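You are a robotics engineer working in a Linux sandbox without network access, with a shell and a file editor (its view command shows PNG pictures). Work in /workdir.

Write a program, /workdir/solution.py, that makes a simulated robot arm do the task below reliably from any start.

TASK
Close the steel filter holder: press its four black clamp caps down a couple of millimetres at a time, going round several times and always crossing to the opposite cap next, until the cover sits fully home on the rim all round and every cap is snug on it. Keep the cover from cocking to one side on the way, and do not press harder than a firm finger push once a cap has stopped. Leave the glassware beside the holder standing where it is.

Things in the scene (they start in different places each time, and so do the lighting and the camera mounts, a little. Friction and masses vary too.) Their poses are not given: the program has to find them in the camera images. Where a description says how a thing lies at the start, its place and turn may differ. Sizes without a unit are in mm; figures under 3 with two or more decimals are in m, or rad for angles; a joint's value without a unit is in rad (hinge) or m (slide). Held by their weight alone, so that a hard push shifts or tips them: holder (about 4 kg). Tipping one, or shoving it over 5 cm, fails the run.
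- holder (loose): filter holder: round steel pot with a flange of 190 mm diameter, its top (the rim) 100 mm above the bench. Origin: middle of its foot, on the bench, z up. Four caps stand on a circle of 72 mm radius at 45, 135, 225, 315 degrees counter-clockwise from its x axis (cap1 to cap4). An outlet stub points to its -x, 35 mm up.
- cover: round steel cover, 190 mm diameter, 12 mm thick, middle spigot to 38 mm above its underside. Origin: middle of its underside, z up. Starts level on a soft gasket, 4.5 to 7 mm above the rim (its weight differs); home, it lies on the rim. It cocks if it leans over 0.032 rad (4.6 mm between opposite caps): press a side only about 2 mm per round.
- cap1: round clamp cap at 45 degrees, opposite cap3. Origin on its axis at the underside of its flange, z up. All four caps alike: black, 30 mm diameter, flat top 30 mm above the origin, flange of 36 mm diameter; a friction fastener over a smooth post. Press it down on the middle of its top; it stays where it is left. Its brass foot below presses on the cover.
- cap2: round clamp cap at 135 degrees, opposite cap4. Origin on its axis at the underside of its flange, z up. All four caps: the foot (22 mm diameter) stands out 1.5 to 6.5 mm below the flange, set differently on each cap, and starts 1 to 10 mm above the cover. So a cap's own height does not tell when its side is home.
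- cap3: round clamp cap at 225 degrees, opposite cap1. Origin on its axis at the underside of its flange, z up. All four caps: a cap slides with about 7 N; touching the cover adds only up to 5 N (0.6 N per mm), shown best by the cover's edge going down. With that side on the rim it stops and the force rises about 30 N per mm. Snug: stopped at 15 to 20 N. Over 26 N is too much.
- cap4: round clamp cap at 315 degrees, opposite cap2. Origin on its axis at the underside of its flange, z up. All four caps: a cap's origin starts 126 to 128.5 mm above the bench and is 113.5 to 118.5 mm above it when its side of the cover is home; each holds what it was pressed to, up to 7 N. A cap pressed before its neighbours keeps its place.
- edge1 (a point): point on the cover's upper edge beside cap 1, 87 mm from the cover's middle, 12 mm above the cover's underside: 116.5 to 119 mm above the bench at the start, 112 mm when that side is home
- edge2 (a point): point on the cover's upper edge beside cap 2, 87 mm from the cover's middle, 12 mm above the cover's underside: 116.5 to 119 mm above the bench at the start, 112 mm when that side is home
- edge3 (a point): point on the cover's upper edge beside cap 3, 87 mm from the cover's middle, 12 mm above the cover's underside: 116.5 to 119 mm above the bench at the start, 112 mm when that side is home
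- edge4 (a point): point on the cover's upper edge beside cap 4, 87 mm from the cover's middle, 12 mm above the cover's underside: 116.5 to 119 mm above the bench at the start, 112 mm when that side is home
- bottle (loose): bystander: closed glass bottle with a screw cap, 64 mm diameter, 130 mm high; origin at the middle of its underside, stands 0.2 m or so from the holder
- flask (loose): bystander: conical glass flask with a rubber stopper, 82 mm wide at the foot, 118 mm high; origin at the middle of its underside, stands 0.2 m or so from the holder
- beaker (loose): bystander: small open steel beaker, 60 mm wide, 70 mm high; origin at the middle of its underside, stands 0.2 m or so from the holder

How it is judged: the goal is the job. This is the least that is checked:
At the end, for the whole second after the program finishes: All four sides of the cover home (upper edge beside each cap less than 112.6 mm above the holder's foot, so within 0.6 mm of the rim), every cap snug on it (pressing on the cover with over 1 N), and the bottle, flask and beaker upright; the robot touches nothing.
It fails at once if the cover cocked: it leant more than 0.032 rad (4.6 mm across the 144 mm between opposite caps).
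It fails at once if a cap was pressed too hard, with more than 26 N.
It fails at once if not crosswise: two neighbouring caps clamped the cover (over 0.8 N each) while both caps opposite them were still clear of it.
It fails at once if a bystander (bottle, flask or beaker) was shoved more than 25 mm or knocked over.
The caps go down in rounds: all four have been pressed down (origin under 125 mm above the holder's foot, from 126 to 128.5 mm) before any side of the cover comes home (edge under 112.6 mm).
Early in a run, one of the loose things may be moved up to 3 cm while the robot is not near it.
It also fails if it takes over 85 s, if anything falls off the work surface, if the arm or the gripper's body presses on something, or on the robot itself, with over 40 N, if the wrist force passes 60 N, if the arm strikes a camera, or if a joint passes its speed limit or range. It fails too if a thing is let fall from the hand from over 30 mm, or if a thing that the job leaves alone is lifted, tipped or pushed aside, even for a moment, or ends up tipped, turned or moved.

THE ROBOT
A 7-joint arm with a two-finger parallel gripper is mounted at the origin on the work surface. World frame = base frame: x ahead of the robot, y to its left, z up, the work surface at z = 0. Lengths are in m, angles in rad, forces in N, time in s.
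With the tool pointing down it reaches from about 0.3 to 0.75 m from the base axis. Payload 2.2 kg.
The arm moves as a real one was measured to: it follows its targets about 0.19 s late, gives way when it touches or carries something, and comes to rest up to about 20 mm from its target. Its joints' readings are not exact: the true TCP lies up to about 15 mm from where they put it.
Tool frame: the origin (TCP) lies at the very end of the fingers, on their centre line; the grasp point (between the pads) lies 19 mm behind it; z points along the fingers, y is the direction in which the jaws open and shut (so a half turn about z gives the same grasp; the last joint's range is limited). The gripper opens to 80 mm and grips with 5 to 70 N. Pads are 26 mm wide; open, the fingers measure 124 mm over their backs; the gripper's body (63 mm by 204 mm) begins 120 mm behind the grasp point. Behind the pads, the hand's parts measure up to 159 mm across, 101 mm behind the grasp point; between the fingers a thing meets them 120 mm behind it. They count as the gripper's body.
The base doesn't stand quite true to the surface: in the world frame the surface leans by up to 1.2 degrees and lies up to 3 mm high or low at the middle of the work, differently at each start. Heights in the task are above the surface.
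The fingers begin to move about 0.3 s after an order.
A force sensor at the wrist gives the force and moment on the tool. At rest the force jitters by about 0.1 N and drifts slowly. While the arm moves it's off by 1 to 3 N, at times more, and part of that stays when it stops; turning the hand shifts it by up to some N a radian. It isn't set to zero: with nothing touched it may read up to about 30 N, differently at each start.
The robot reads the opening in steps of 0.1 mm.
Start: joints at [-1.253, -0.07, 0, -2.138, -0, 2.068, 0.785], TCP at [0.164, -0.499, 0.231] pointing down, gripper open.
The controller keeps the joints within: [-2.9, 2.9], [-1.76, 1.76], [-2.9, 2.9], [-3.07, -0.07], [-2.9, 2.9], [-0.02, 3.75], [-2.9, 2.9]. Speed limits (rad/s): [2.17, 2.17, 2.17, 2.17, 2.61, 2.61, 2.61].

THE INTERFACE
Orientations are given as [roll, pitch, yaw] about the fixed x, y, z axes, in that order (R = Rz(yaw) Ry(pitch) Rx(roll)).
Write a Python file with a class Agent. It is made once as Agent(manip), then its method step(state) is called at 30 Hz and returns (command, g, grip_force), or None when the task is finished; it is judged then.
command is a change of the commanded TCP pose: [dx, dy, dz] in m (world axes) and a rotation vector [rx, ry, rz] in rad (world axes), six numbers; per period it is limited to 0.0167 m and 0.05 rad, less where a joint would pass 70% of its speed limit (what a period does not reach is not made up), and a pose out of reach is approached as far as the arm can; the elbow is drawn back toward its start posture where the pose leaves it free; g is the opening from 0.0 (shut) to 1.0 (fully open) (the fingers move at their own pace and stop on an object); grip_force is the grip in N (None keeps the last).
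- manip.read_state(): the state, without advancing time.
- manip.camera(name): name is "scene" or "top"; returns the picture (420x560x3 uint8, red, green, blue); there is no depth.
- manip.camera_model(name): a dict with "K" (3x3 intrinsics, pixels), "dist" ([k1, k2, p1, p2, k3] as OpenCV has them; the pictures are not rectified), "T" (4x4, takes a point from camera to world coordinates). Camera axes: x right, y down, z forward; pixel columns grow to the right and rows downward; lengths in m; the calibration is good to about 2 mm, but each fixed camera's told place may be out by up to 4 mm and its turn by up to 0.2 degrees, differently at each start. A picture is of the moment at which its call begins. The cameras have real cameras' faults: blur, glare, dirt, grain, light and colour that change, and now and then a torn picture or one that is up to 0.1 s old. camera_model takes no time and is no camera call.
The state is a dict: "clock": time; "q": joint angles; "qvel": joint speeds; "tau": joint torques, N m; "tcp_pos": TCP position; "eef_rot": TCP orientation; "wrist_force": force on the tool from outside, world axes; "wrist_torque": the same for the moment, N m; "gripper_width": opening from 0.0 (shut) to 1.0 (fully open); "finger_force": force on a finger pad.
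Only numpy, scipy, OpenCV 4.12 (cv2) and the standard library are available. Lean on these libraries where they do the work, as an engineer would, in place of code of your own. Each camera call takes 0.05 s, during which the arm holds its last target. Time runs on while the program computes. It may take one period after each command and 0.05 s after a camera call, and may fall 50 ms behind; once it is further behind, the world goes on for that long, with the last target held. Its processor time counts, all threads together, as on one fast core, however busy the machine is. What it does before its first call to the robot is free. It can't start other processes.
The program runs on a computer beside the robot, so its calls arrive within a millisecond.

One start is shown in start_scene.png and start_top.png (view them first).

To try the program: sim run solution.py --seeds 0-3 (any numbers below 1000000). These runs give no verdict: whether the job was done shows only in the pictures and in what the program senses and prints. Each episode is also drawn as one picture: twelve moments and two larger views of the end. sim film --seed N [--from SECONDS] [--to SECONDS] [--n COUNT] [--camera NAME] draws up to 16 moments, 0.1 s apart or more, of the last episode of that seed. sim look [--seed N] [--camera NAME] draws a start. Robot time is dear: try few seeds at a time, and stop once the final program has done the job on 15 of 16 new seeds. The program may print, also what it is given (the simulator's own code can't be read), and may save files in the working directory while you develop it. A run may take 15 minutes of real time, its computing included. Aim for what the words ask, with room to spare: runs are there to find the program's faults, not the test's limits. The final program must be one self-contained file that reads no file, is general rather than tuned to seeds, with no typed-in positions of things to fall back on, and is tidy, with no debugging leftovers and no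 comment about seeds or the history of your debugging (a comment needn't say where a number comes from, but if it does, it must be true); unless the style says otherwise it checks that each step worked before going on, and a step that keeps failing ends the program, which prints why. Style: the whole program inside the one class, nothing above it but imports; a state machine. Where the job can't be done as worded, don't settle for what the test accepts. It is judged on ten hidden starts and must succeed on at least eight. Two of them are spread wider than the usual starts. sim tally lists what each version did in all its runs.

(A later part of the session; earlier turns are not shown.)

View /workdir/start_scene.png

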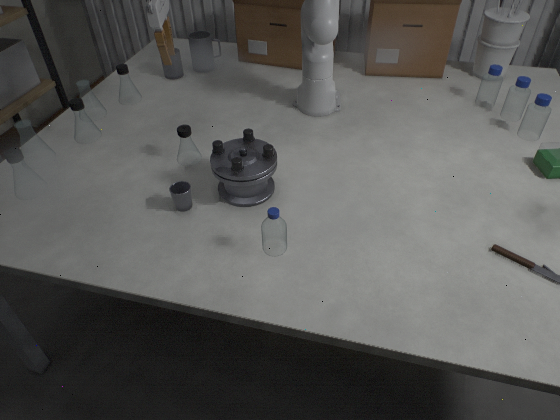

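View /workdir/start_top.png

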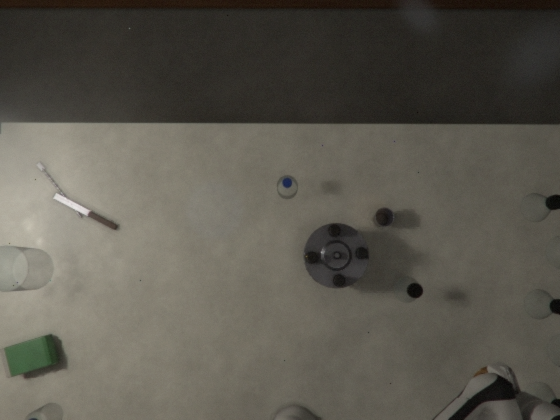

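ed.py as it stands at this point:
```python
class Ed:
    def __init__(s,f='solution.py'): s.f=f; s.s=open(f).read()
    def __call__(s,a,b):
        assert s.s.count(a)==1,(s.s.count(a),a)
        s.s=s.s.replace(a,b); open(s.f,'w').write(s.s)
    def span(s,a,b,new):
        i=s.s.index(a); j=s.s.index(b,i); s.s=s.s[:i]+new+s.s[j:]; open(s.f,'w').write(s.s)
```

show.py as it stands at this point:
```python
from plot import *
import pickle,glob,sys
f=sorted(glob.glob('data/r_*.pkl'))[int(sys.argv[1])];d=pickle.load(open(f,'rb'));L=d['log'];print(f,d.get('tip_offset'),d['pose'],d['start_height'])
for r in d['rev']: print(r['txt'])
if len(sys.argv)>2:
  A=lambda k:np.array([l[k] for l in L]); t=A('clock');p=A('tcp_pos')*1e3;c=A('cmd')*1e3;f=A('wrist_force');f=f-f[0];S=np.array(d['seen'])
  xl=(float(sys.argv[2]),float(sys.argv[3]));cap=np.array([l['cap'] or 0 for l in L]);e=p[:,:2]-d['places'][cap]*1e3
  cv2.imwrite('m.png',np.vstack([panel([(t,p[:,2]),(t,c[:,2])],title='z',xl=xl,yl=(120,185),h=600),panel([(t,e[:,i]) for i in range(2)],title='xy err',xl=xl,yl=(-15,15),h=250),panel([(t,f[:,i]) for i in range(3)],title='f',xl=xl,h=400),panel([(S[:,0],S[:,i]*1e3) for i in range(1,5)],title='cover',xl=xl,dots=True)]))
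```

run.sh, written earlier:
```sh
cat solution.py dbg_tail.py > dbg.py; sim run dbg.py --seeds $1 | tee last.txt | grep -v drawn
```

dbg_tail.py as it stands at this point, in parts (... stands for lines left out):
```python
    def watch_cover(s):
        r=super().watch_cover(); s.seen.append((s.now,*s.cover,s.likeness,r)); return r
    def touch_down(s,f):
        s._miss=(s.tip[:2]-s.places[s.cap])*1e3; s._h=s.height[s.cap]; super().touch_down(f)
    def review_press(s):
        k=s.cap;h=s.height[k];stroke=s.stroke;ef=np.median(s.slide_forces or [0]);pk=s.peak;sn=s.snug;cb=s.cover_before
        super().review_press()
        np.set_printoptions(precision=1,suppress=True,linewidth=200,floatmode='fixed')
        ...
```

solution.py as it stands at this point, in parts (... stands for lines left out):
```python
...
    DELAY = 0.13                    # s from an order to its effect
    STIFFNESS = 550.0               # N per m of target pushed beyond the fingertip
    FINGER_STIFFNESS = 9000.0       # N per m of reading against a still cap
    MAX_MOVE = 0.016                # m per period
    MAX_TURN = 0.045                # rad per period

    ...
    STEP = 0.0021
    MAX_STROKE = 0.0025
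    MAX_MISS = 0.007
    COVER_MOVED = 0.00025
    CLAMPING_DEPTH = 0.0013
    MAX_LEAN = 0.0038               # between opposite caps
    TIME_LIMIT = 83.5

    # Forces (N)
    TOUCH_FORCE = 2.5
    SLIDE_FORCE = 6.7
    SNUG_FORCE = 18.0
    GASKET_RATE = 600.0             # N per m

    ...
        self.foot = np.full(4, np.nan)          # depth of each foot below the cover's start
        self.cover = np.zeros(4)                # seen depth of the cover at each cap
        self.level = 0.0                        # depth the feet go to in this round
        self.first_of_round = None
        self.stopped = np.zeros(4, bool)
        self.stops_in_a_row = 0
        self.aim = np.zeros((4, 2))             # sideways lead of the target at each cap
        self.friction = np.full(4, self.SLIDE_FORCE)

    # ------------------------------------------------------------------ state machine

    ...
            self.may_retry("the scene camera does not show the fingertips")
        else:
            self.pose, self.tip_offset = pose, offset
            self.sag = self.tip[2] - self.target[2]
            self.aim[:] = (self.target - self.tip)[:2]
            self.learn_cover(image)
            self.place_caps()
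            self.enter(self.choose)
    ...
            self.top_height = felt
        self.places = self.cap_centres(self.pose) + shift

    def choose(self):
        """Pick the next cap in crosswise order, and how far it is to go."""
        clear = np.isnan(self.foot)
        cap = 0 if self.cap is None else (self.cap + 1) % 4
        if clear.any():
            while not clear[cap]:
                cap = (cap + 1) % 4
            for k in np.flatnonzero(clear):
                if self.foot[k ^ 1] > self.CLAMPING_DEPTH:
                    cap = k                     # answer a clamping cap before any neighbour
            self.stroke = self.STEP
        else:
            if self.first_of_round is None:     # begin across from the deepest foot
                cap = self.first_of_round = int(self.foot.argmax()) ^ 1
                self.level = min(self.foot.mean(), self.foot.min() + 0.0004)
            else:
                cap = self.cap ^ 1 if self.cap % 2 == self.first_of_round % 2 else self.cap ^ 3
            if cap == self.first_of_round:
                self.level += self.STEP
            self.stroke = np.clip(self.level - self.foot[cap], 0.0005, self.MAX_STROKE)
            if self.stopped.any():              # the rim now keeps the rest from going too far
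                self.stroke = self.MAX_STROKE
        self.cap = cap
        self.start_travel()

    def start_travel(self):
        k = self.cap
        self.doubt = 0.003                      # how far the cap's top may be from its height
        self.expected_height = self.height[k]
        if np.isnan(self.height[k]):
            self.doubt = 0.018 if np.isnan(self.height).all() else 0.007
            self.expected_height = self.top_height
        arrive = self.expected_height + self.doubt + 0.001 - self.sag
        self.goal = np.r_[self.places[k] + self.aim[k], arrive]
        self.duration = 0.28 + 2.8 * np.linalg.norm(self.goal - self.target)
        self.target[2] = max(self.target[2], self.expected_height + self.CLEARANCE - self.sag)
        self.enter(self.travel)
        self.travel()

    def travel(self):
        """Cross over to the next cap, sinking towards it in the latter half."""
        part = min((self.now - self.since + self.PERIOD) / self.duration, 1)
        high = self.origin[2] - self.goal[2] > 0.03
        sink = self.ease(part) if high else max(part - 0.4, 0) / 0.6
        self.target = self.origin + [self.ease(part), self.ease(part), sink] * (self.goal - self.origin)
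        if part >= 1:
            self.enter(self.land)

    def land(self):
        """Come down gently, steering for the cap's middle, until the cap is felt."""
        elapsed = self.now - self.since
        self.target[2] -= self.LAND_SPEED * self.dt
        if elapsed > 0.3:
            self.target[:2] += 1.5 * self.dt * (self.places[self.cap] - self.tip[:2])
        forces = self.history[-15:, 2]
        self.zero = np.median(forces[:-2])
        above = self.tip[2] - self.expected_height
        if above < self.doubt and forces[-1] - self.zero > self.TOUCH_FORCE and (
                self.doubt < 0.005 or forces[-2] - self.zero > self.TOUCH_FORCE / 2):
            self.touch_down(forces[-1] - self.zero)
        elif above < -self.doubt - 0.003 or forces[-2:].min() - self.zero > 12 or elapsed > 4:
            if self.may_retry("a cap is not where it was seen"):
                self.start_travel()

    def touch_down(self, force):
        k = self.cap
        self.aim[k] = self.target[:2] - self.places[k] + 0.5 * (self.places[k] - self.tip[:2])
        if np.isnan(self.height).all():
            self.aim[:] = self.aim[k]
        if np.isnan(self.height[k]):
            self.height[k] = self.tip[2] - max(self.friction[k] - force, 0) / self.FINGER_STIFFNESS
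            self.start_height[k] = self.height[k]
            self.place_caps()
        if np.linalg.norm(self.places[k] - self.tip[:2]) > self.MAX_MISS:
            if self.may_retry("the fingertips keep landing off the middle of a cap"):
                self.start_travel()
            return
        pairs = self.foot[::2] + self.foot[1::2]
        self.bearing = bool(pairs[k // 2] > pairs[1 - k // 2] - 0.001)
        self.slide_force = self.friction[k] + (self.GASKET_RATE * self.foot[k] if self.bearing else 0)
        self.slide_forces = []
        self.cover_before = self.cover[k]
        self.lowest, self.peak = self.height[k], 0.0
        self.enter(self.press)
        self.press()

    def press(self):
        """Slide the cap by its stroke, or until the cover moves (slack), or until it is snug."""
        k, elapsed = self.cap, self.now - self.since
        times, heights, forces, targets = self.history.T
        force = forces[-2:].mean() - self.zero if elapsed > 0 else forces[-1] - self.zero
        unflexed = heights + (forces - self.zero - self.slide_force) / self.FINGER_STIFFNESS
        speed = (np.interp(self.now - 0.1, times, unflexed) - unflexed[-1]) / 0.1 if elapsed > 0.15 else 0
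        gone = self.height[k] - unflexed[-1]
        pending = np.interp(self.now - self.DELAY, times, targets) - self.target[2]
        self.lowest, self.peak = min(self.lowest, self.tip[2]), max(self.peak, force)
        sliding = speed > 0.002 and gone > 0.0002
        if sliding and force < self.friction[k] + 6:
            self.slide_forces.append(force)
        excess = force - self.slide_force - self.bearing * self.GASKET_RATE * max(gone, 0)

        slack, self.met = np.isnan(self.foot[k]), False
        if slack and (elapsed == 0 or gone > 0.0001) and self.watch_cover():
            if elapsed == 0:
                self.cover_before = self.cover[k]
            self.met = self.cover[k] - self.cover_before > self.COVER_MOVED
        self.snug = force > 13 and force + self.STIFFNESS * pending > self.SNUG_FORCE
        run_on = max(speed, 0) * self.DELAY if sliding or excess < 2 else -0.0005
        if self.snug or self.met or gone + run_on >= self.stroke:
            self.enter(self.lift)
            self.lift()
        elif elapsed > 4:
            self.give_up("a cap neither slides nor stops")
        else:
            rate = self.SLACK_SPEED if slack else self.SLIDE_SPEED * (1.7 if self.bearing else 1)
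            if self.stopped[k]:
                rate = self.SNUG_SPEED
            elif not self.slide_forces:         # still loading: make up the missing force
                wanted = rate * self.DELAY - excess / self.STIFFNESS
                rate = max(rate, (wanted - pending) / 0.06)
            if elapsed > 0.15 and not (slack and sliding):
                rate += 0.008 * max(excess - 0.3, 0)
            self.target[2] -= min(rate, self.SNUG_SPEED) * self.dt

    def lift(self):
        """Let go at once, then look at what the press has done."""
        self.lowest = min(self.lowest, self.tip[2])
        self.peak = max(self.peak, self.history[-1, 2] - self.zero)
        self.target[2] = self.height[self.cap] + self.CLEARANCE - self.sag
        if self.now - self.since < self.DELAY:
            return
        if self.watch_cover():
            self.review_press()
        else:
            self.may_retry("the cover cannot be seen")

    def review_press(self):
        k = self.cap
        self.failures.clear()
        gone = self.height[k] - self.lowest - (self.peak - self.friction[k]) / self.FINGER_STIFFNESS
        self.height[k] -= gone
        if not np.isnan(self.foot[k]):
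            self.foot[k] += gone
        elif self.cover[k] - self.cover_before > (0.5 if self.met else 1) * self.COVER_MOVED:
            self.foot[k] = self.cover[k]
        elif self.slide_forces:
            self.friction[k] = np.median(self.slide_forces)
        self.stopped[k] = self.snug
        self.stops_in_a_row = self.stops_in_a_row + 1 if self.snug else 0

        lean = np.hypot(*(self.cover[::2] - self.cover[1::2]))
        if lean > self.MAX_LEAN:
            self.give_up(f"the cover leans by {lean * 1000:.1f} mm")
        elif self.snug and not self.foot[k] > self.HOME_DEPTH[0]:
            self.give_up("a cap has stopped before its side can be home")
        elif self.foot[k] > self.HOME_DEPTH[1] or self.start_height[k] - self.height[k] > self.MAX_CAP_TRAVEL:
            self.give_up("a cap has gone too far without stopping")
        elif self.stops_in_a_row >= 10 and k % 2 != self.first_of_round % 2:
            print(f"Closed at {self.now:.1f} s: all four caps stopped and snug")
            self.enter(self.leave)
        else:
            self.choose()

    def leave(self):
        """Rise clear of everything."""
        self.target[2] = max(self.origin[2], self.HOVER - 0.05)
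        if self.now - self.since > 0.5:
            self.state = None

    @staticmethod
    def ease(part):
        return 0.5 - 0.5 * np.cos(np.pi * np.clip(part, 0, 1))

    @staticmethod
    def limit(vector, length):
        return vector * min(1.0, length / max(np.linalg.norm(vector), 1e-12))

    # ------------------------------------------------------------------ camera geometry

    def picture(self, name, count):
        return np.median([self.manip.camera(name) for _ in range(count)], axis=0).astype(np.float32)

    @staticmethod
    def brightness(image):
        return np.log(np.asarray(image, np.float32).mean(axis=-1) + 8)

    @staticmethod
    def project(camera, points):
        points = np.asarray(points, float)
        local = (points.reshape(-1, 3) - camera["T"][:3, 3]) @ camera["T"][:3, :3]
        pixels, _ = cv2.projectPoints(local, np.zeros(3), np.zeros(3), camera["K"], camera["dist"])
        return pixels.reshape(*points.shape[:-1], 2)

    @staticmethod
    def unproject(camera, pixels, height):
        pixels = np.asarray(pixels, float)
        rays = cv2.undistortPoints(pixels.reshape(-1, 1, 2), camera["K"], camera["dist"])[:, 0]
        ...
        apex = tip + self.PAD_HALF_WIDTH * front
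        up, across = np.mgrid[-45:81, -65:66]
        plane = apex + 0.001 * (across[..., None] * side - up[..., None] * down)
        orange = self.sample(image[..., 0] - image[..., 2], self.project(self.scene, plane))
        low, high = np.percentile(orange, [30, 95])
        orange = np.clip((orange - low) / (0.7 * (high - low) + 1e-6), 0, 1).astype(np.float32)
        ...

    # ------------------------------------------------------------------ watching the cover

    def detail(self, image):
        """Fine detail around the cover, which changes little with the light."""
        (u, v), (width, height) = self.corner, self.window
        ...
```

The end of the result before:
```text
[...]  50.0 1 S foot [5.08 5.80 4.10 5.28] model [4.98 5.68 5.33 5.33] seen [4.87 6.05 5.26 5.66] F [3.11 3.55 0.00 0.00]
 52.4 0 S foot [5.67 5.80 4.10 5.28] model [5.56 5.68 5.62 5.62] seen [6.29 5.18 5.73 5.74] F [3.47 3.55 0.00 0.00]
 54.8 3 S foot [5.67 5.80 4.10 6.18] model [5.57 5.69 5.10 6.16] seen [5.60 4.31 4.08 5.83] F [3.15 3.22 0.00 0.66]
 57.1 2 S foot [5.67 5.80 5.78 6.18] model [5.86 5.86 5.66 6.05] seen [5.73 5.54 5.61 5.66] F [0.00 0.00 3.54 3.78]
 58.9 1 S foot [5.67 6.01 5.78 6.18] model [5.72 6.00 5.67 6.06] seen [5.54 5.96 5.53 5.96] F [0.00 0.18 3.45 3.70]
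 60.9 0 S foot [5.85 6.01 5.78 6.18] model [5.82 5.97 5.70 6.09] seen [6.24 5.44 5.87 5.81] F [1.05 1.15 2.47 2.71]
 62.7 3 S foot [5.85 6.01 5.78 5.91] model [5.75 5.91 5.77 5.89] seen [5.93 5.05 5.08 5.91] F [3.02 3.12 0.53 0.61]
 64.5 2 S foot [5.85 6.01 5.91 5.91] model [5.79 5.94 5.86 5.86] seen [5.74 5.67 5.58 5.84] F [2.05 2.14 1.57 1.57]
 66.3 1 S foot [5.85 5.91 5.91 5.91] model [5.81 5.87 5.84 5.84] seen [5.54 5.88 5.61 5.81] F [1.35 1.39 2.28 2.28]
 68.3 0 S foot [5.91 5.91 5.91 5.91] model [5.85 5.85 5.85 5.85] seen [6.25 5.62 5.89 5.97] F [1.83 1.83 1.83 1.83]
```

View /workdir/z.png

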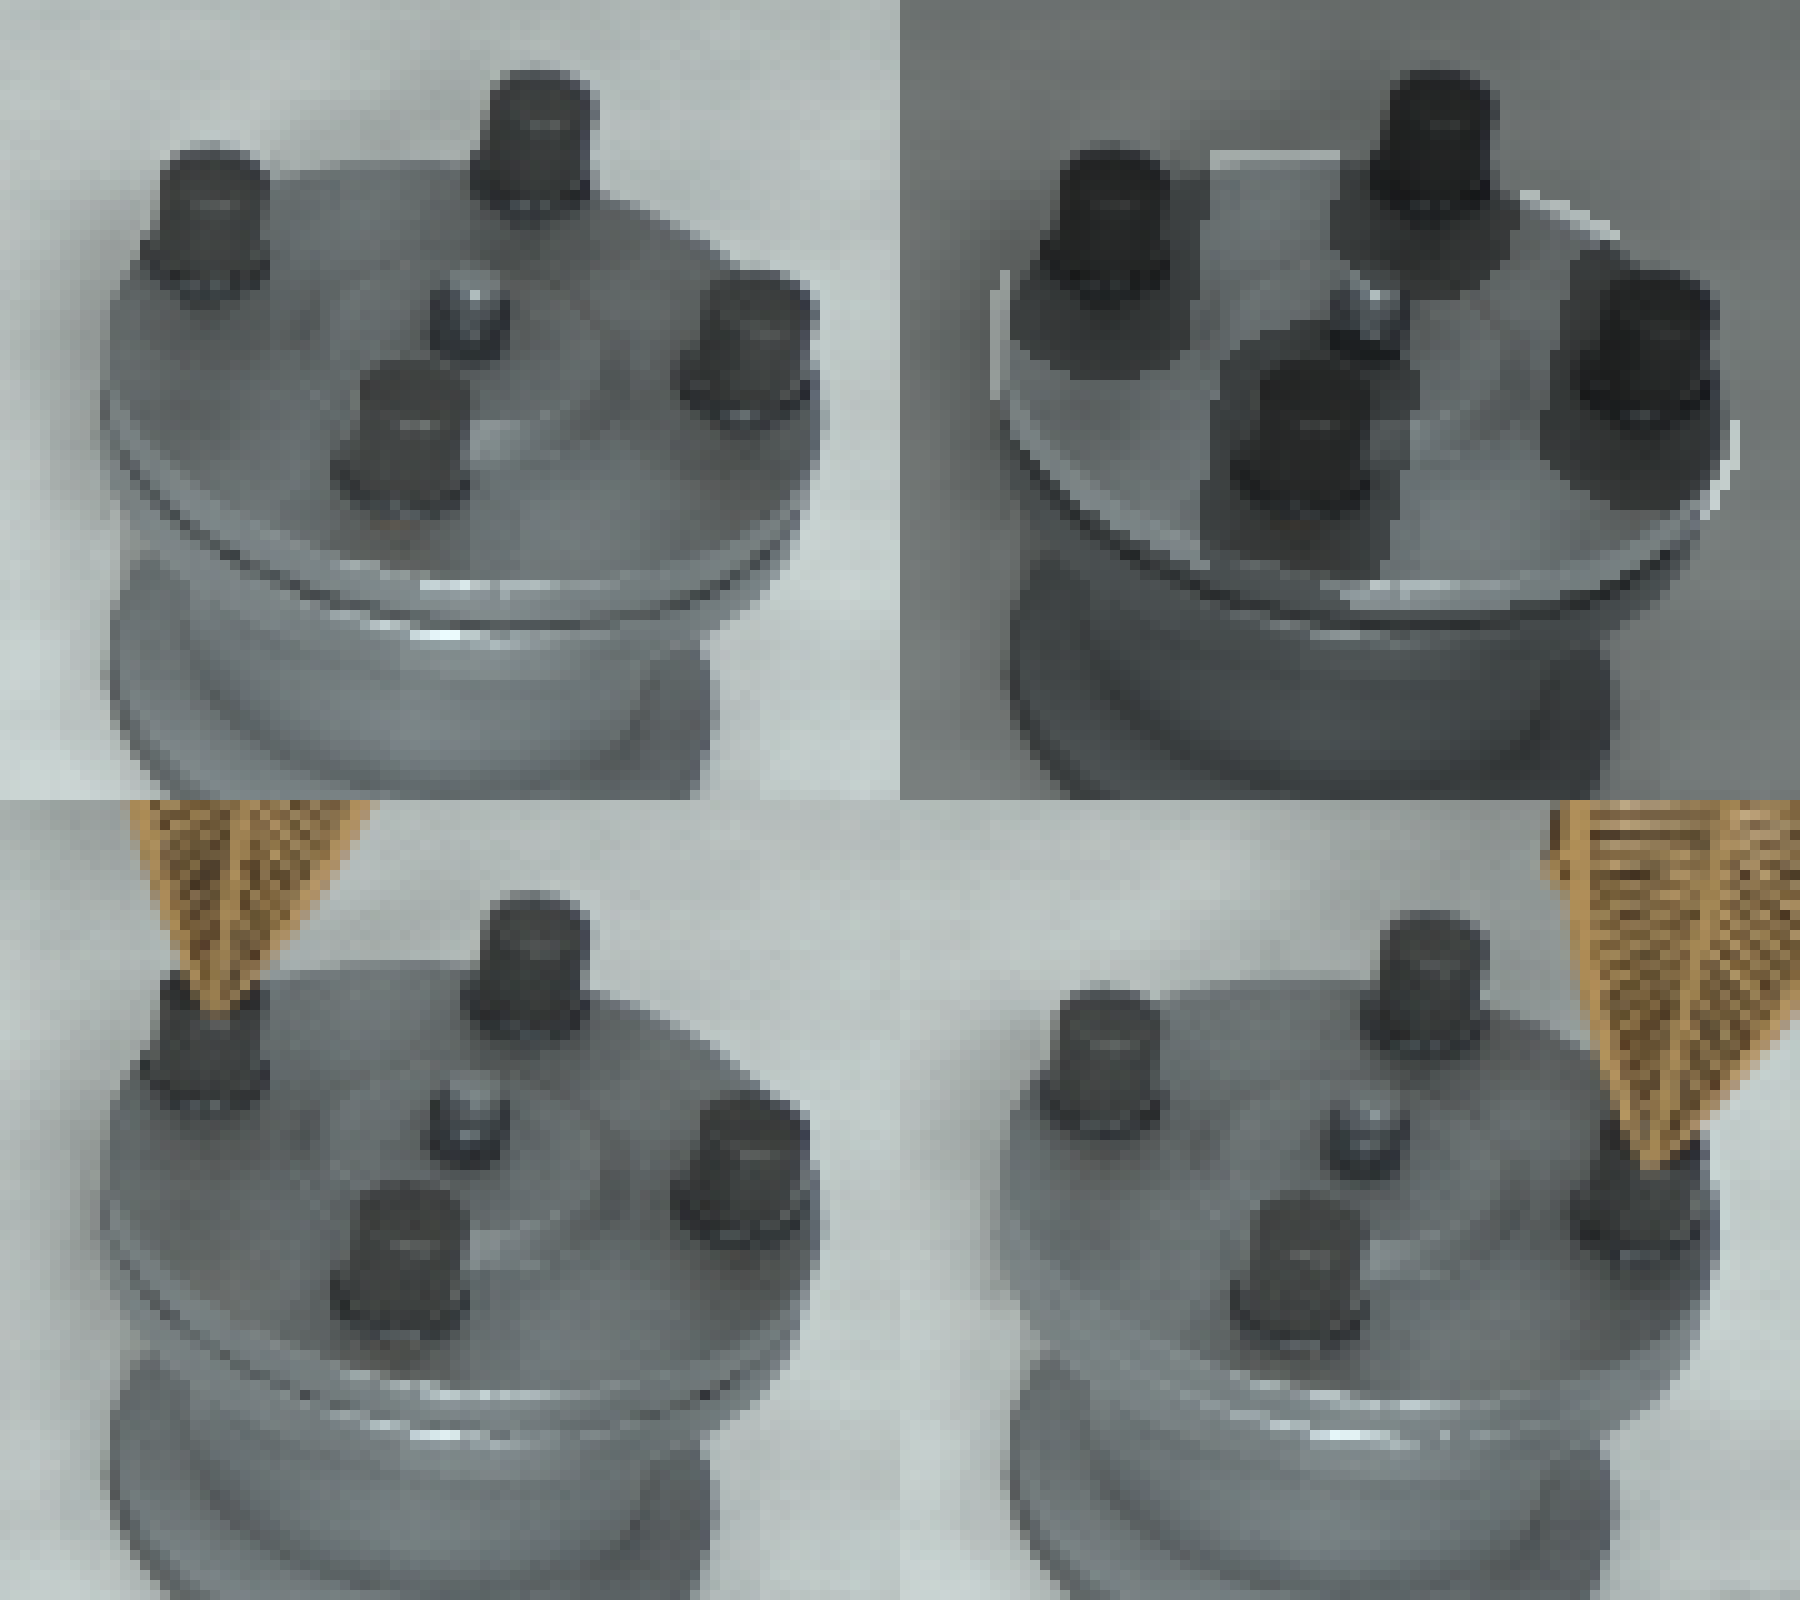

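```bash
cd /workdir; cp solution.py v2.py; python3 - <<'E'
from ed import Ed
r=Ed()
r.span("    def choose(self):","    def leave(self):",'''    def choose(self):
        """Pick the next cap in crosswise order, and how far it is to go."""
        clear = np.isnan(self.foot)
        if clear.any():
            cap = 0 if self.cap is None else (self.cap + 1) % 4
            while not clear[cap]:
                cap = (cap + 1) % 4
            for k in np.flatnonzero(clear):
                if self.foot[k ^ 1] > self.CLAMPING_DEPTH:
                    cap = k                     # answer a clamping cap before any neighbour
            self.stroke = self.STEP
        else:
            if not self.round:
                if self.first is None:          # begin across from the deepest foot
                    self.first = int(self.foot.argmax()) ^ 1
                self.round = [self.first ^ k for k in range(4)]
                self.level = min(self.foot.mean(), self.foot.min() + 0.0005) + self.STEP
            cap = self.round.pop(0)
            self.stroke = np.clip(self.level - self.foot[cap], 0.0005, self.MAX_STROKE)
            if self.stopped.any():              # the rim is near and ends the stroke
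                self.stroke = self.MAX_STROKE
        self.cap = cap
        self.start_travel()

    def start_travel(self):
        k = self.cap
        self.doubt = 0.0025                     # how far the cap's top may be from its height
        self.expected_height = self.height[k]
        if np.isnan(self.height[k]):
            self.doubt = 0.016 if np.isnan(self.height).all() else 0.007
            self.expected_height = self.top_height
        arrive = self.expected_height + self.doubt - self.sag
        self.goal = np.r_[self.places[k] + self.aim[k], arrive]
        self.target[2] = max(self.target[2], self.expected_height + self.CLEARANCE - self.sag)
        self.from_hover = self.target[2] - arrive > 0.03
        self.duration = 1.0 if self.from_hover else 0.3 + 3.3 * np.linalg.norm(self.goal - self.target)
        self.enter(self.travel)
        self.travel()

    def travel(self):
        """Cross to the next cap with the arm's lag fed forward, sinking in the latter half."""
        u = min((self.now - self.since + self.PERIOD) / self.duration, 1)
        way = self.goal - self.origin
        out = np.r_[self.target[:2], 0] / np.linalg.norm(self.target[:2])
        axes = np.array([out, np.cross([0, 0, 1], out), [0, 0, 1]])
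        local = axes @ (way * [1, 1, 0])
        speed = local * self.PATH.deriv(1)(u) / self.duration
        acceleration = local * self.PATH.deriv(2)(u) / self.duration ** 2
        lead = self.DAMPING @ speed + self.INERTIA @ acceleration + self.DRAG * np.tanh(speed / 0.02)
        sink = self.ease(u) if self.from_hover else max(u - 0.4, 0) / 0.6
        self.target = self.origin + way * [self.PATH(u), self.PATH(u), sink] + lead @ axes
        if u > 0.3:
            self.track_zero()
        if u >= 1:
            self.enter(self.land)

    def track_zero(self):
        """Average the force read in free air."""
        self.zero += 0.04 * (self.history[-1, 2] - self.zero)

    def land(self):
        """Come down gently, steering for the cap's middle, until the cap is felt."""
        elapsed = self.now - self.since
        self.target[2] -= self.LAND_SPEED * self.dt
        force = self.history[-2:, 2].min() - self.zero
        above = self.tip[2] - self.expected_height
        if elapsed > 0.1 and force < 1.5:
            self.target[:2] += 2.0 * self.dt * (self.places[self.cap] - self.tip[:2])
        if np.isnan(self.height[self.cap]):
            touched = force > self.TOUCH_FORCE and elapsed > 0.15
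        else:
            touched = above < 0.0008 or (above < self.doubt and force > self.TOUCH_FORCE)
        if touched:
            self.touch_down(force)
        elif above < -self.doubt - 0.003 or force > 12 or elapsed > 4:
            if self.may_retry("a cap is not where it was seen"):
                self.start_travel()
        elif above > self.doubt:
            self.track_zero()

    def touch_down(self, force):
        k = self.cap
        self.aim[k] = self.target[:2] - self.places[k] + 0.5 * (self.places[k] - self.tip[:2])
        if np.isnan(self.height).all():
            self.aim[:] = self.aim[k]
        if np.isnan(self.height[k]):
            self.height[k] = self.tip[2] - max(self.friction - force, 0) / self.FINGER_STIFFNESS
            self.start_height[k] = self.height[k]
            self.place_caps()
        if np.linalg.norm(self.places[k] - self.tip[:2]) > self.MAX_MISS:
            if self.may_retry("the fingertips keep landing off the middle of a cap"):
                self.start_travel()
            return
        pairs = self.foot[::2] + self.foot[1::2]
        self.bearing = bool(pairs[k // 2] > pairs[1 - k // 2] - 0.001)
        self.slide_force = self.friction + (self.GASKET_RATE * self.foot[k] if self.bearing else 0)
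        self.slide_forces, self.cover_before = [], []
        self.lowest, self.peak = np.inf, 0.0
        self.enter(self.press)
        self.press()

    def feel(self):
        """The force on the cap, and the fingertip's recent heights with the flex taken out."""
        _, heights, forces, _ = self.history.T
        unflexed = heights + (forces - self.zero - self.friction) / self.FINGER_STIFFNESS
        force = forces[-2:].mean() - self.zero
        self.peak = max(self.peak, force)
        if forces[-1] - self.zero > self.TOUCH_FORCE:
            self.lowest = min(self.lowest, unflexed[-1])
        return force, unflexed

    def press(self):
        """Slide the cap by its stroke, or until it meets the cover, or until it is snug."""
        k, elapsed = self.cap, self.now - self.since
        times, targets = self.history[:, 0], self.history[:, 3]
        force, unflexed = self.feel()
        gone = self.height[k] - unflexed[-1]
        speed = (np.interp(self.now - 0.1, times, unflexed) - unflexed[-1]) / 0.1
        sliding = elapsed > 0.15 and speed > 0.002 and gone > 0.0002 and force > self.TOUCH_FORCE
        if sliding:
            self.slide_forces.append(force)
        pending = np.interp(self.now - self.DELAY, times, targets) - self.target[2]
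        excess = force - self.slide_force - self.bearing * self.GASKET_RATE * max(gone, 0)

        slack, met = np.isnan(self.foot[k]), False
        if slack and (len(self.cover_before) < 2 or gone > 0.0001) and self.watch_cover():
            if not self.cover_before or (len(self.cover_before) < 2 and gone < 0.0003):
                self.cover_before.append(self.cover[k])
            met = self.cover[k] - np.mean(self.cover_before) > self.COVER_STIRS
        self.snug = force > 14 and force + self.STIFFNESS * pending > self.SNUG_FORCE
        if sliding:
            gone += speed * (self.DELAY + (0.06 if slack else 0))
        elif excess > 2:                        # against the rim: go on to snug
            gone -= 0.0005
        if self.snug or met or gone >= self.stroke:
            self.enter(self.lift)
            self.lift()
        elif elapsed > 4:
            self.give_up("a cap neither slides nor stops")
        else:
            rate = self.SLACK_SPEED if slack else self.SLIDE_SPEED * (1.7 if self.bearing else 1)
            if self.stopped[k]:
                rate = self.SNUG_SPEED
            elif not self.slide_forces:         # still loading: make up the missing force
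                wanted = rate * self.DELAY - excess / self.STIFFNESS
                rate = max(rate, (wanted - pending) / (0.12 if slack else 0.06))
            if elapsed > 0.15 and not slack:
                rate += 0.008 * max(excess - 0.3, 0)
            self.target[2] -= min(rate, self.LAND_SPEED if slack else self.SNUG_SPEED) * self.dt

    def lift(self):
        """Let go at once, then look at what the press has done."""
        self.feel()
        self.target[2] = self.height[self.cap] + self.CLEARANCE - self.sag
        if self.now - self.since < self.DELAY:
            return
        if self.peak < self.TOUCH_FORCE:
            if self.may_retry("a cap does not resist"):
                self.height[self.cap] = np.nan
                self.start_travel()
        elif self.watch_cover():
            self.review_press()
        else:
            self.may_retry("the cover cannot be seen")

    def review_press(self):
        """Book the press, check it, and go on to the next cap or finish."""
        k = self.cap
        self.failures.clear()
        gone = self.height[k] - self.lowest
        self.height[k] = self.lowest
        if not np.isnan(self.foot[k]):          # a foot cannot be below the cover
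            self.foot[k] = min(self.foot[k] + gone, self.cover[k] + self.COVER_DOUBT)
        elif self.cover_before and self.cover[k] - np.mean(self.cover_before) > self.COVER_MOVED:
            self.foot[k] = self.cover[k]
        elif len(self.slide_forces) > 1:
            self.friction += 0.5 * (np.median(self.slide_forces) - self.friction)
        self.stopped[k] = self.snug
        self.stops_in_a_row = self.stops_in_a_row + 1 if self.snug else 0

        lean = np.hypot(*(self.cover[::2] - self.cover[1::2]))
        travelled = self.start_height[k] - self.height[k]
        if lean > self.COCKED + self.COVER_DOUBT:
            self.give_up(f"the cover leans by {lean * 1000:.1f} mm")
        elif self.snug and not self.foot[k] > self.HOME_DEPTH[0]:
            self.give_up("a cap has stopped before its side can be home")
        elif self.foot[k] > self.HOME_DEPTH[1] or travelled > self.MAX_CAP_TRAVEL:
            self.give_up("a cap has gone too far without stopping")
        elif self.stops_in_a_row >= 6 and len(self.round) % 2 == 0:
            print(f"Closed at {self.now:.1f} s: all four caps stopped and snug")
            self.enter(self.leave)
        else:
            self.choose()

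''')
r.s=r.s[:r.s.index("    def detail(self, image):")]+'''    def cover_window(self, image):
        (u, v), (width, height) = self.corner, self.WINDOW
        return cv2.GaussianBlur(self.brightness(image[v:v + height, u:u + width]), (0, 0), 0.5)

    def paint(self, mask, points, value):
        pixels = np.round(16 * (self.project(self.scene, points) - self.corner)).astype(np.int32)
        cv2.fillConvexPoly(mask, cv2.convexHull(pixels), value, shift=4)

    def learn_cover(self, image):
        """Keep the untouched cover's looks, and how each of its pixels moves as it sinks."""
        def cylinder(centre, radius, *heights):
            return [[centre[0] + radius * np.cos(a), centre[1] + radius * np.sin(a), z]
                    for a in np.linspace(0, 2 * np.pi, 48) for z in heights]

        middle = self.project(self.scene, [*self.pose[:2], self.COVER_TOP]).astype(int)
        self.corner = np.clip(middle - self.WINDOW // 2, 0, image.shape[1::-1] - self.WINDOW)
        self.looks = self.cover_window(image)
        self.mask = np.zeros(self.looks.shape, np.uint8)
        self.paint(self.mask, cylinder(self.pose, self.COVER_RADIUS,
                                       self.COVER_TOP - 0.006, self.COVER_TOP + 0.008), 1)
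        centres = self.cap_centres(self.pose)
        for centre in centres:
            self.paint(self.mask, cylinder(centre, 0.021, self.COVER_TOP, self.CAP_TOP + 0.003), 0)

        self.pixels = np.dstack(np.meshgrid(*map(np.arange, self.WINDOW)))
        points = self.unproject(self.scene, self.pixels + self.corner, self.COVER_TOP)
        self.flow = self.project(self.scene, points - [0, 0, 0.001]) - self.project(self.scene, points)
        self.contrast = (np.dstack(np.gradient(self.looks)[::-1]) * self.flow).sum(axis=2)
        spokes = points[..., :2] - self.pose[:2]
        spokes /= np.maximum(np.linalg.norm(spokes, axis=2, keepdims=True) / self.COVER_RADIUS, 1)
        axes = (centres[::2] - self.pose[:2]) / self.CAP_CIRCLE ** 2
        self.modes = np.dstack([np.ones(self.mask.shape), spokes @ axes.T])
        self.sinking = np.zeros(3)              # mm: the middle, and the extra at caps 0 and 2

    def watch_cover(self):
        """Update the cover's depth at each cap from a new picture; False if that is no good."""
        seen = self.cover_window(self.picture("scene", 1))
        mask, side = self.mask.copy(), self.hand.as_matrix()[:, 1]
        fingers = [self.tip + self.tip_offset + sign * width * side + [0, 0, up]
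                   for width, up in ((0.012, -0.018), (0.036, 0.04), (0.055, 0.14))
                   for sign in (-1, 1)]
        self.paint(mask, fingers, 0)
        share = cv2.GaussianBlur(np.float32(mask), (0, 0), 2.0) + 1e-6

        def detail(values):                     # fine detail changes little with the light
            return (values - cv2.GaussianBlur(values * mask, (0, 0), 2.0) / share)[mask > 0]

        looks, contrast = detail(self.looks), detail(self.contrast)
        jacobian = self.modes[mask > 0] * contrast[:, None]
        sinking = self.sinking.copy()
        for _ in range(8):
            moved = self.pixels + self.flow * (self.modes @ sinking)[..., None]
            error = detail(self.sample(seen, moved)) - looks
            noise = 1.48 * np.median(np.abs(error)) + 1e-4
            weight = 1 / (1 + (error / (2.5 * np.hypot(noise, 0.3 * contrast))) ** 2)
            sinking -= np.linalg.solve(jacobian.T @ (jacobian * weight[:, None]),
                                       jacobian.T @ (weight * error))
        self.likeness = np.corrcoef(looks + error, looks)[0, 1]
        if not self.likeness > 0.3:
            return False
        self.sinking = sinking
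        self.cover = 0.001 * (sinking[0] + np.outer(sinking[1:], [1, -1]).ravel())
        return True
'''
r('''        return np.median([self.manip.camera(name) for _ in range(count)], axis=0).astype(np.float32)
''','''        images = [self.manip.camera(name) for _ in range(count)]
        self.now = self.manip.read_state()["clock"]
        return np.median(images, axis=0) if count > 1 else images[0]
''')
r("orange = self.sample(image[..., 0] - image[..., 2], self","orange = self.sample(np.float32(image[..., 0] - image[..., 2]), self")
r("        self.first_of_round = None\n","        self.first = None                       # the cap that begins each closing round\n        self.round = []                         # the caps still to press in this one\n")
r("        self.friction = np.full(4, self.SLIDE_FORCE)\n","        self.friction = self.SLIDE_FORCE\n")
r("            self.sag =","            self.zero = self.history[-6:, 2].mean()\n            self.sag =")
r("            self.aim[:] = (self.target - self.tip)[:2]\n","            self.aim[:] = 0.5 * (self.target - self.tip)[:2]\n")
r("    COVER_MOVED = 0.00025\n","    COVER_STIRS = 0.00025\n    COVER_MOVED = 0.0004\n    COVER_DOUBT = 0.0008\n")
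r("    MAX_LEAN = 0.0038 ","    COCKED = 0.0046   ")
r("TIME_LIMIT = 83.5","TIME_LIMIT = 83.0")
r("TOUCH_FORCE = 2.5","TOUCH_FORCE = 3.0")
r("SLIDE_FORCE = 6.7","SLIDE_FORCE = 6.5")
r("SNUG_FORCE = 18.0","SNUG_FORCE = 18.3")
r("    MAX_MOVE = 0.016 ","""    # Lead of the target per speed and acceleration, along (outward, sideways, up)
    DAMPING = np.array([[0.17, 0, 0], [0, 0.10, 0], [-0.013, 0, 0]])
    INERTIA = np.array([[0.016, 0, 0], [0, 0.0124, 0], [-0.0068, 0, 0]])
    DRAG = np.array([0.002, 0.003, 0])
    PATH = np.polynomial.Polynomial([0, 0, 0, 10, -15, 6])
    WINDOW = np.array([130, 100])
    MAX_MOVE = 0.016 """)
r=Ed('dbg_tail.py')
r("cb=s.cover_before","cb=np.mean(s.cover_before or [np.nan])")
r("super().touch_down(f)","s._v=(s.history[-4,1]-s.history[-2,1])/(s.history[-2,0]-s.history[-4,0]); super().touch_down(f)")
r("sag %.1f","v %2.0f");r("s.sag*1e3","s._v*1e3")
E
sed -i 's/self.blank(free,\(.*\))$/self.paint(free,\1,0)/; s/(Agent,{}),//' trk.py
bash run.sh 0-1; python3 show.py -2; python3 show.py -1 3 23
```

View /workdir/m.png

```text
seed 0: ran (60.87 s, 0.12 s of it while the program computed)
  peaks (forces smoothed over 0.04 s; joint_speed as a share of its limit): {'wrist_N': 10.32, 'joint_speed': 0.6}
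  printed:
    Stopped at 59.0 s: the fingertips keep landing off the middle of a cap
    /workdir/data/r_1799223178240.pkl
seed 1: ran (70.07 s, 0.1 s of it while the program computed)
  peaks (forces smoothed over 0.04 s; joint_speed as a share of its limit): {'wrist_N': 18.41, 'joint_speed': 0.48}
  printed:
    Closed at 68.2 s: all four caps stopped and snug
    /workdir/data/r_1799223194083.pkl
2 run
data/r_1799223178240.pkl [-0.00337506  0.00414951  0.00266952] [ 0.61624805 -0.03685842  0.10962992] [0.1636422  0.1640604  0.16500837 0.16366249]
  7.4 cap0 str 2.1 gone 2.60 F  6.4 pk  6.5   foot [nan nan nan nan] cov [-0.0 -0.0 -0.0 -0.0] d-0.01 miss [ 3.2 -2.0] v 40 lk 0.94
 10.3 cap1 str 2.1 gone 1.48 F  6.0 pk  6.1   foot [nan nan nan nan] cov [0.1 0.1 0.0 0.1] d0.06 miss [-3.2 -1.5] v  0 lk 0.92
 13.4 cap2 str 2.1 gone 2.27 F  6.3 pk  6.3   foot [nan nan nan nan] cov [-0.0 -0.0 -0.1  0.1] d-0.04 miss [3.8 0.4] v 26 lk 0.91
 16.5 cap3 str 2.1 gone 2.14 F  5.8 pk  6.1   foot [nan nan nan nan] cov [ 0.3 -0.0 -0.1  0.3] d0.07 miss [ 0.1 -1.2] v 29 lk 0.91
 19.6 cap0 str 2.1 gone 2.28 F  6.0 pk  6.1   foot [nan nan nan nan] cov [-0.1  0.1 -0.1  0.1] d-0.00 miss [0.8 0.0] v 30 lk 0.94
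 22.1 cap1 str 2.1 gone 2.10 F  6.2 pk  6.6   foot [nan nan nan nan] cov [0.1 0.0 0.0 0.1] d-0.01 miss [-0.2  2.8] v 24 lk 0.94
 24.4 cap2 str 2.1 gone 2.04 F  6.0 pk  6.4   foot [nan nan nan nan] cov [-0.1  0.1  0.1 -0.1] d0.09 miss [3.0 2.1] v 27 lk 0.90
 27.0 cap3 str 2.1 gone 2.52 F  6.4 pk  6.7   foot [nan nan nan nan] cov [ 0.1 -0.1 -0.1  0.2] d-0.07 miss [3.8 2.1] v 24 lk 0.91
 29.1 cap0 str 2.1 gone 1.88 F  6.2 pk  6.4   foot [nan nan nan nan] cov [-0.0 -0.1 -0.0 -0.1] d0.06 miss [ 1.8 -1.8] v 34 lk 0.94
 31.4 cap1 str 2.1 gone 2.05 F  6.5 pk  6.7   foot [nan 0.6 nan nan] cov [-0.0  0.6  0.3  0.2] d0.63 miss [2.5 1.8] v 29 lk 0.92
 34.2 cap2 str 2.1 gone 1.73 F  6.4 pk  6.4   foot [nan 0.6 nan nan] cov [-0.1  0.7  0.3  0.2] d0.06 miss [3.0 0.5] v 25 lk 0.88
 37.1 cap3 str 2.1 gone 1.54 F  5.9 pk  6.7   foot [nan 0.6 nan 1.4] cov [ 0.5  0.5 -0.4  1.4] d0.87 miss [ 3.5 -0.4] v 26 lk 0.89
 38.7 cap2 str 2.1 gone 1.69 F  6.4 pk  6.4   foot [nan 0.6 0.1 1.4] cov [0.2 0.8 0.1 0.9] d0.50 miss [-3.4 -1.2] v 21 lk 0.89
 41.6 cap0 str 2.1 gone 1.35 F  6.3 pk  6.7   foot [0.8 0.6 0.1 1.4] cov [0.8 0.8 0.3 1.4] d0.45 miss [4.9 0.6] v 26 lk 0.90
 43.0 cap2 str 2.5 gone 2.47 F  7.4 pk  8.1   foot [0.8 0.6 2.6 1.4] cov [2.0 2.0 2.8 1.1] dnan miss [ 3.8 -1.3] v 57 lk 0.87
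 44.7 cap3 str 1.3 gone 1.22 F  7.4 pk  8.0   foot [0.8 0.6 2.6 2.6] cov [2.9 2.6 2.5 3.0] dnan miss [-4.3  0.4] v 25 lk 0.87
 46.3 cap0 str 1.9 gone 1.56 F  6.0 pk  6.6   foot [2.4 0.6 2.6 2.6] cov [2.8 2.2 2.8 2.2] dnan miss [-4.6 -5.2] v 35 lk 0.91
 48.5 cap1 str 2.1 gone 2.53 F  6.7 pk  8.8   foot [2.4 3.1 2.6 2.6] cov [2.9 3.1 3.0 3.0] dnan miss [2.5 0.2] v 26 lk 0.89
 50.3 cap2 str 2.2 gone 2.35 F  8.9 pk 10.0   foot [2.4 3.1 5.0 2.6] cov [3.5 3.9 4.9 2.6] dnan miss [ 3.7 -0.0] v 36 lk 0.86
 52.9 cap3 str 2.2 gone 1.93 F  8.8 pk  9.5   foot [2.4 3.1 5.0 4.5] cov [4.8 4.5 4.5 4.8] dnan miss [ 6.0 -0.6] v 15 lk 0.86
 55.4 cap0 str 2.4 gone 2.00 F  5.7 pk  6.2   foot [4.4 3.1 5.0 4.5] cov [5.1 4.4 4.7 4.7] dnan miss [6.7 0.6] v 16 lk 0.87
 57.4 cap1 str 1.7 gone 2.01 F  8.7 pk  9.6   foot [4.4 5.1 5.0 4.5] cov [4.2 5.1 5.0 4.4] dnan miss [2.3 1.7] v 22 lk 0.88
data/r_1799223194083.pkl [ 0.00250035 -0.0020279  -0.00462313] [0.49689313 0.24866749 1.41443   ] [0.1640782  0.1643111  0.16479651 0.16345477]
  7.2 cap0 str 2.1 gone 2.28 F  6.3 pk  6.5   foot [nan nan nan nan] cov [ 0.1 -0.0  0.1  0.0] d0.01 miss [ 0.6 -0.8] v 25 lk 0.99
  9.2 cap1 str 2.1 gone 1.56 F  5.9 pk  6.1   foot [nan nan nan nan] cov [-0.0  0.1  0.1 -0.0] d0.07 miss [3.6 0.7] v 16 lk 0.99
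 11.2 cap2 str 2.1 gone 1.84 F  6.2 pk  6.2   foot [nan nan nan nan] cov [0.1 0.1 0.1 0.1] d0.05 miss [2.0 0.9] v 15 lk 0.95
 13.9 cap3 str 2.1 gone 2.21 F  6.4 pk  6.4   foot [nan nan nan nan] cov [ 0.0  0.0  0.0 -0.0] d-0.00 miss [-0.1  3.0] v 14 lk 0.98
 15.7 cap0 str 2.1 gone 1.92 F  5.9 pk  6.2   foot [nan nan nan nan] cov [0.0 0.0 0.0 0.0] d-0.08 miss [3.1 3.6] v 21 lk 0.98
 18.0 cap1 str 2.1 gone 2.02 F  6.2 pk  6.3   foot [nan nan nan nan] cov [-0.0  0.2  0.1  0.1] d0.02 miss [-2.9  2.3] v 14 lk 0.98
 20.2 cap2 str 2.1 gone 2.40 F  6.0 pk  6.2   foot [nan nan nan nan] cov [0.0 0.1 0.0 0.0] d-0.01 miss [-3.1 -2.0] v 16 lk 0.97
 22.9 cap3 str 2.1 gone 2.70 F  6.6 pk  6.9   foot [nan nan nan nan] cov [0.1 0.1 0.1 0.1] d0.04 miss [ 0.2 -3.9] v 25 lk 0.96
 25.0 cap0 str 2.1 gone 2.07 F  6.2 pk  6.7   foot [nan nan nan nan] cov [ 0.4 -0.1  0.2  0.1] d0.27 miss [-0.7 -2.0] v 16 lk 0.96
 27.1 cap1 str 2.1 gone 2.15 F  6.3 pk  6.5   foot [nan nan nan nan] cov [0.2 0.1 0.2 0.1] d0.01 miss [ 0.1 -0.8] v 16 lk 0.96
 29.2 cap2 str 2.1 gone 2.00 F  6.0 pk  6.2   foot [nan nan nan nan] cov [0.2 0.0 0.2 0.0] d0.02 miss [-0.8 -0.0] v 18 lk 0.95
 31.5 cap3 str 2.1 gone 0.72 F  6.3 pk  6.9   foot [nan nan nan 0.4] cov [0.4 0.1 0.0 0.4] d0.44 miss [-0.5 -0.1] v 24 lk 0.89
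 33.3 cap0 str 2.1 gone 0.53 F  0.0 pk  7.0   foot [1.2 nan nan 0.4] cov [ 1.2 -0.2  0.4  0.6] d0.62 miss [-0.6 -0.1] v 17 lk 0.92
 35.6 cap1 str 2.1 gone 2.02 F  6.6 pk  7.1   foot [1.2 0.5 nan 0.4] cov [0.6 0.5 0.7 0.5] d0.55 miss [-0.3 -0.4] v 16 lk 0.93
 37.8 cap2 str 2.1 gone 2.28 F  6.3 pk  6.5   foot [1.2 0.5 nan 0.4] cov [0.8 0.4 0.8 0.4] d0.15 miss [-1.7 -0.6] v 17 lk 0.91
 39.8 cap2 str 2.1 gone 0.77 F  0.0 pk  7.6   foot [1.2 0.5 1.4 0.4] cov [0.9 0.9 1.4 0.4] d0.58 miss [-1.7  0.3] v 25 lk 0.91
 41.9 cap3 str 2.5 gone 2.54 F  8.3 pk  9.3   foot [1.2 0.5 1.4 3.0] cov [2.4 1.9 1.4 3.0] dnan miss [ 0.2 -0.9] v 23 lk 0.93
 43.6 cap2 str 1.6 gone 1.51 F  8.1 pk  8.7   foot [1.2 0.5 2.9 3.0] cov [3.1 2.9 2.9 3.1] dnan miss [ 0.1 -0.9] v 14 lk 0.94
 45.5 cap1 str 2.4 gone 2.41 F  6.2 pk  6.3   foot [1.2 3.0 2.9 3.0] cov [2.9 3.1 2.9 3.1] dnan miss [-3.1 -1.2] v 24 lk 0.95
 47.5 cap0 str 1.8 gone 1.74 F  6.3 pk  6.3   foot [2.9 3.0 2.9 3.0] cov [3.4 2.9 3.2 3.1] dnan miss [-3.3 -2.4] v 23 lk 0.94
 49.5 cap3 str 2.1 gone 2.07 F  9.7 pk 10.6   foot [2.9 3.0 2.9 5.1] cov [4.6 3.8 2.8 5.6] dnan miss [-0.5  1.7] v 22 lk 0.86
 51.3 cap2 str 2.1 gone 2.26 F  9.8 pk 10.2   foot [2.9 3.0 5.2 5.1] cov [5.2 5.3 4.8 5.7] dnan miss [-0.4 -0.0] v 13 lk 0.87
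 53.2 cap1 str 2.1 gone 2.06 F  6.4 pk  6.5   foot [2.9 5.0 5.2 5.1] cov [5.1 5.5 4.8 5.7] dnan miss [ 0.3 -0.4] v 24 lk 0.88
 55.4 cap0 str 2.1 gone 2.12 F  6.1 pk  6.3   foot [5.0 5.0 5.2 5.1] cov [5.6 5.1 5.0 5.7] dnan miss [-0.5  0.0] v 23 lk 0.87
 57.5 cap3 str 2.1 gone 0.38 F  0.0 pk 17.7 S foot [5.0 5.0 5.2 5.4] cov [5.4 5.0 4.5 5.9] dnan miss [-0.6 -0.5] v 24 lk 0.87
 59.6 cap2 str 2.5 gone 0.77 F  0.0 pk 17.2 S foot [5.0 5.0 6.0 5.4] cov [5.6 5.5 5.5 5.6] dnan miss [-0.3 -0.2] v 13 lk 0.88
 62.0 cap1 str 2.5 gone 1.04 F  0.0 pk 18.3 S foot [5.0 6.1 6.0 5.4] cov [4.7 6.2 5.4 5.5] dnan miss [-0.7 -0.6] v 24 lk 0.89
 64.4 cap0 str 2.5 gone 0.87 F  0.0 pk 17.3 S foot [5.9 6.1 6.0 5.4] cov [6.2 5.4 5.8 5.9] dnan miss [-0.6  0.1] v 24 lk 0.88
 66.3 cap3 str 2.5 gone 0.16 F  0.0 pk 17.3 S foot [5.9 6.1 6.0 5.6] cov [5.8 5.2 5.1 6.0] dnan miss [-0.0  0.0] v 23 lk 0.88
 68.2 cap2 str 2.5 gone 0.15 F  0.0 pk 17.3 S foot [5.9 6.1 6.1 5.6] cov [5.8 5.7 5.7 5.8] dnan miss [-0.4 -0.2] v 13 lk 0.89
```

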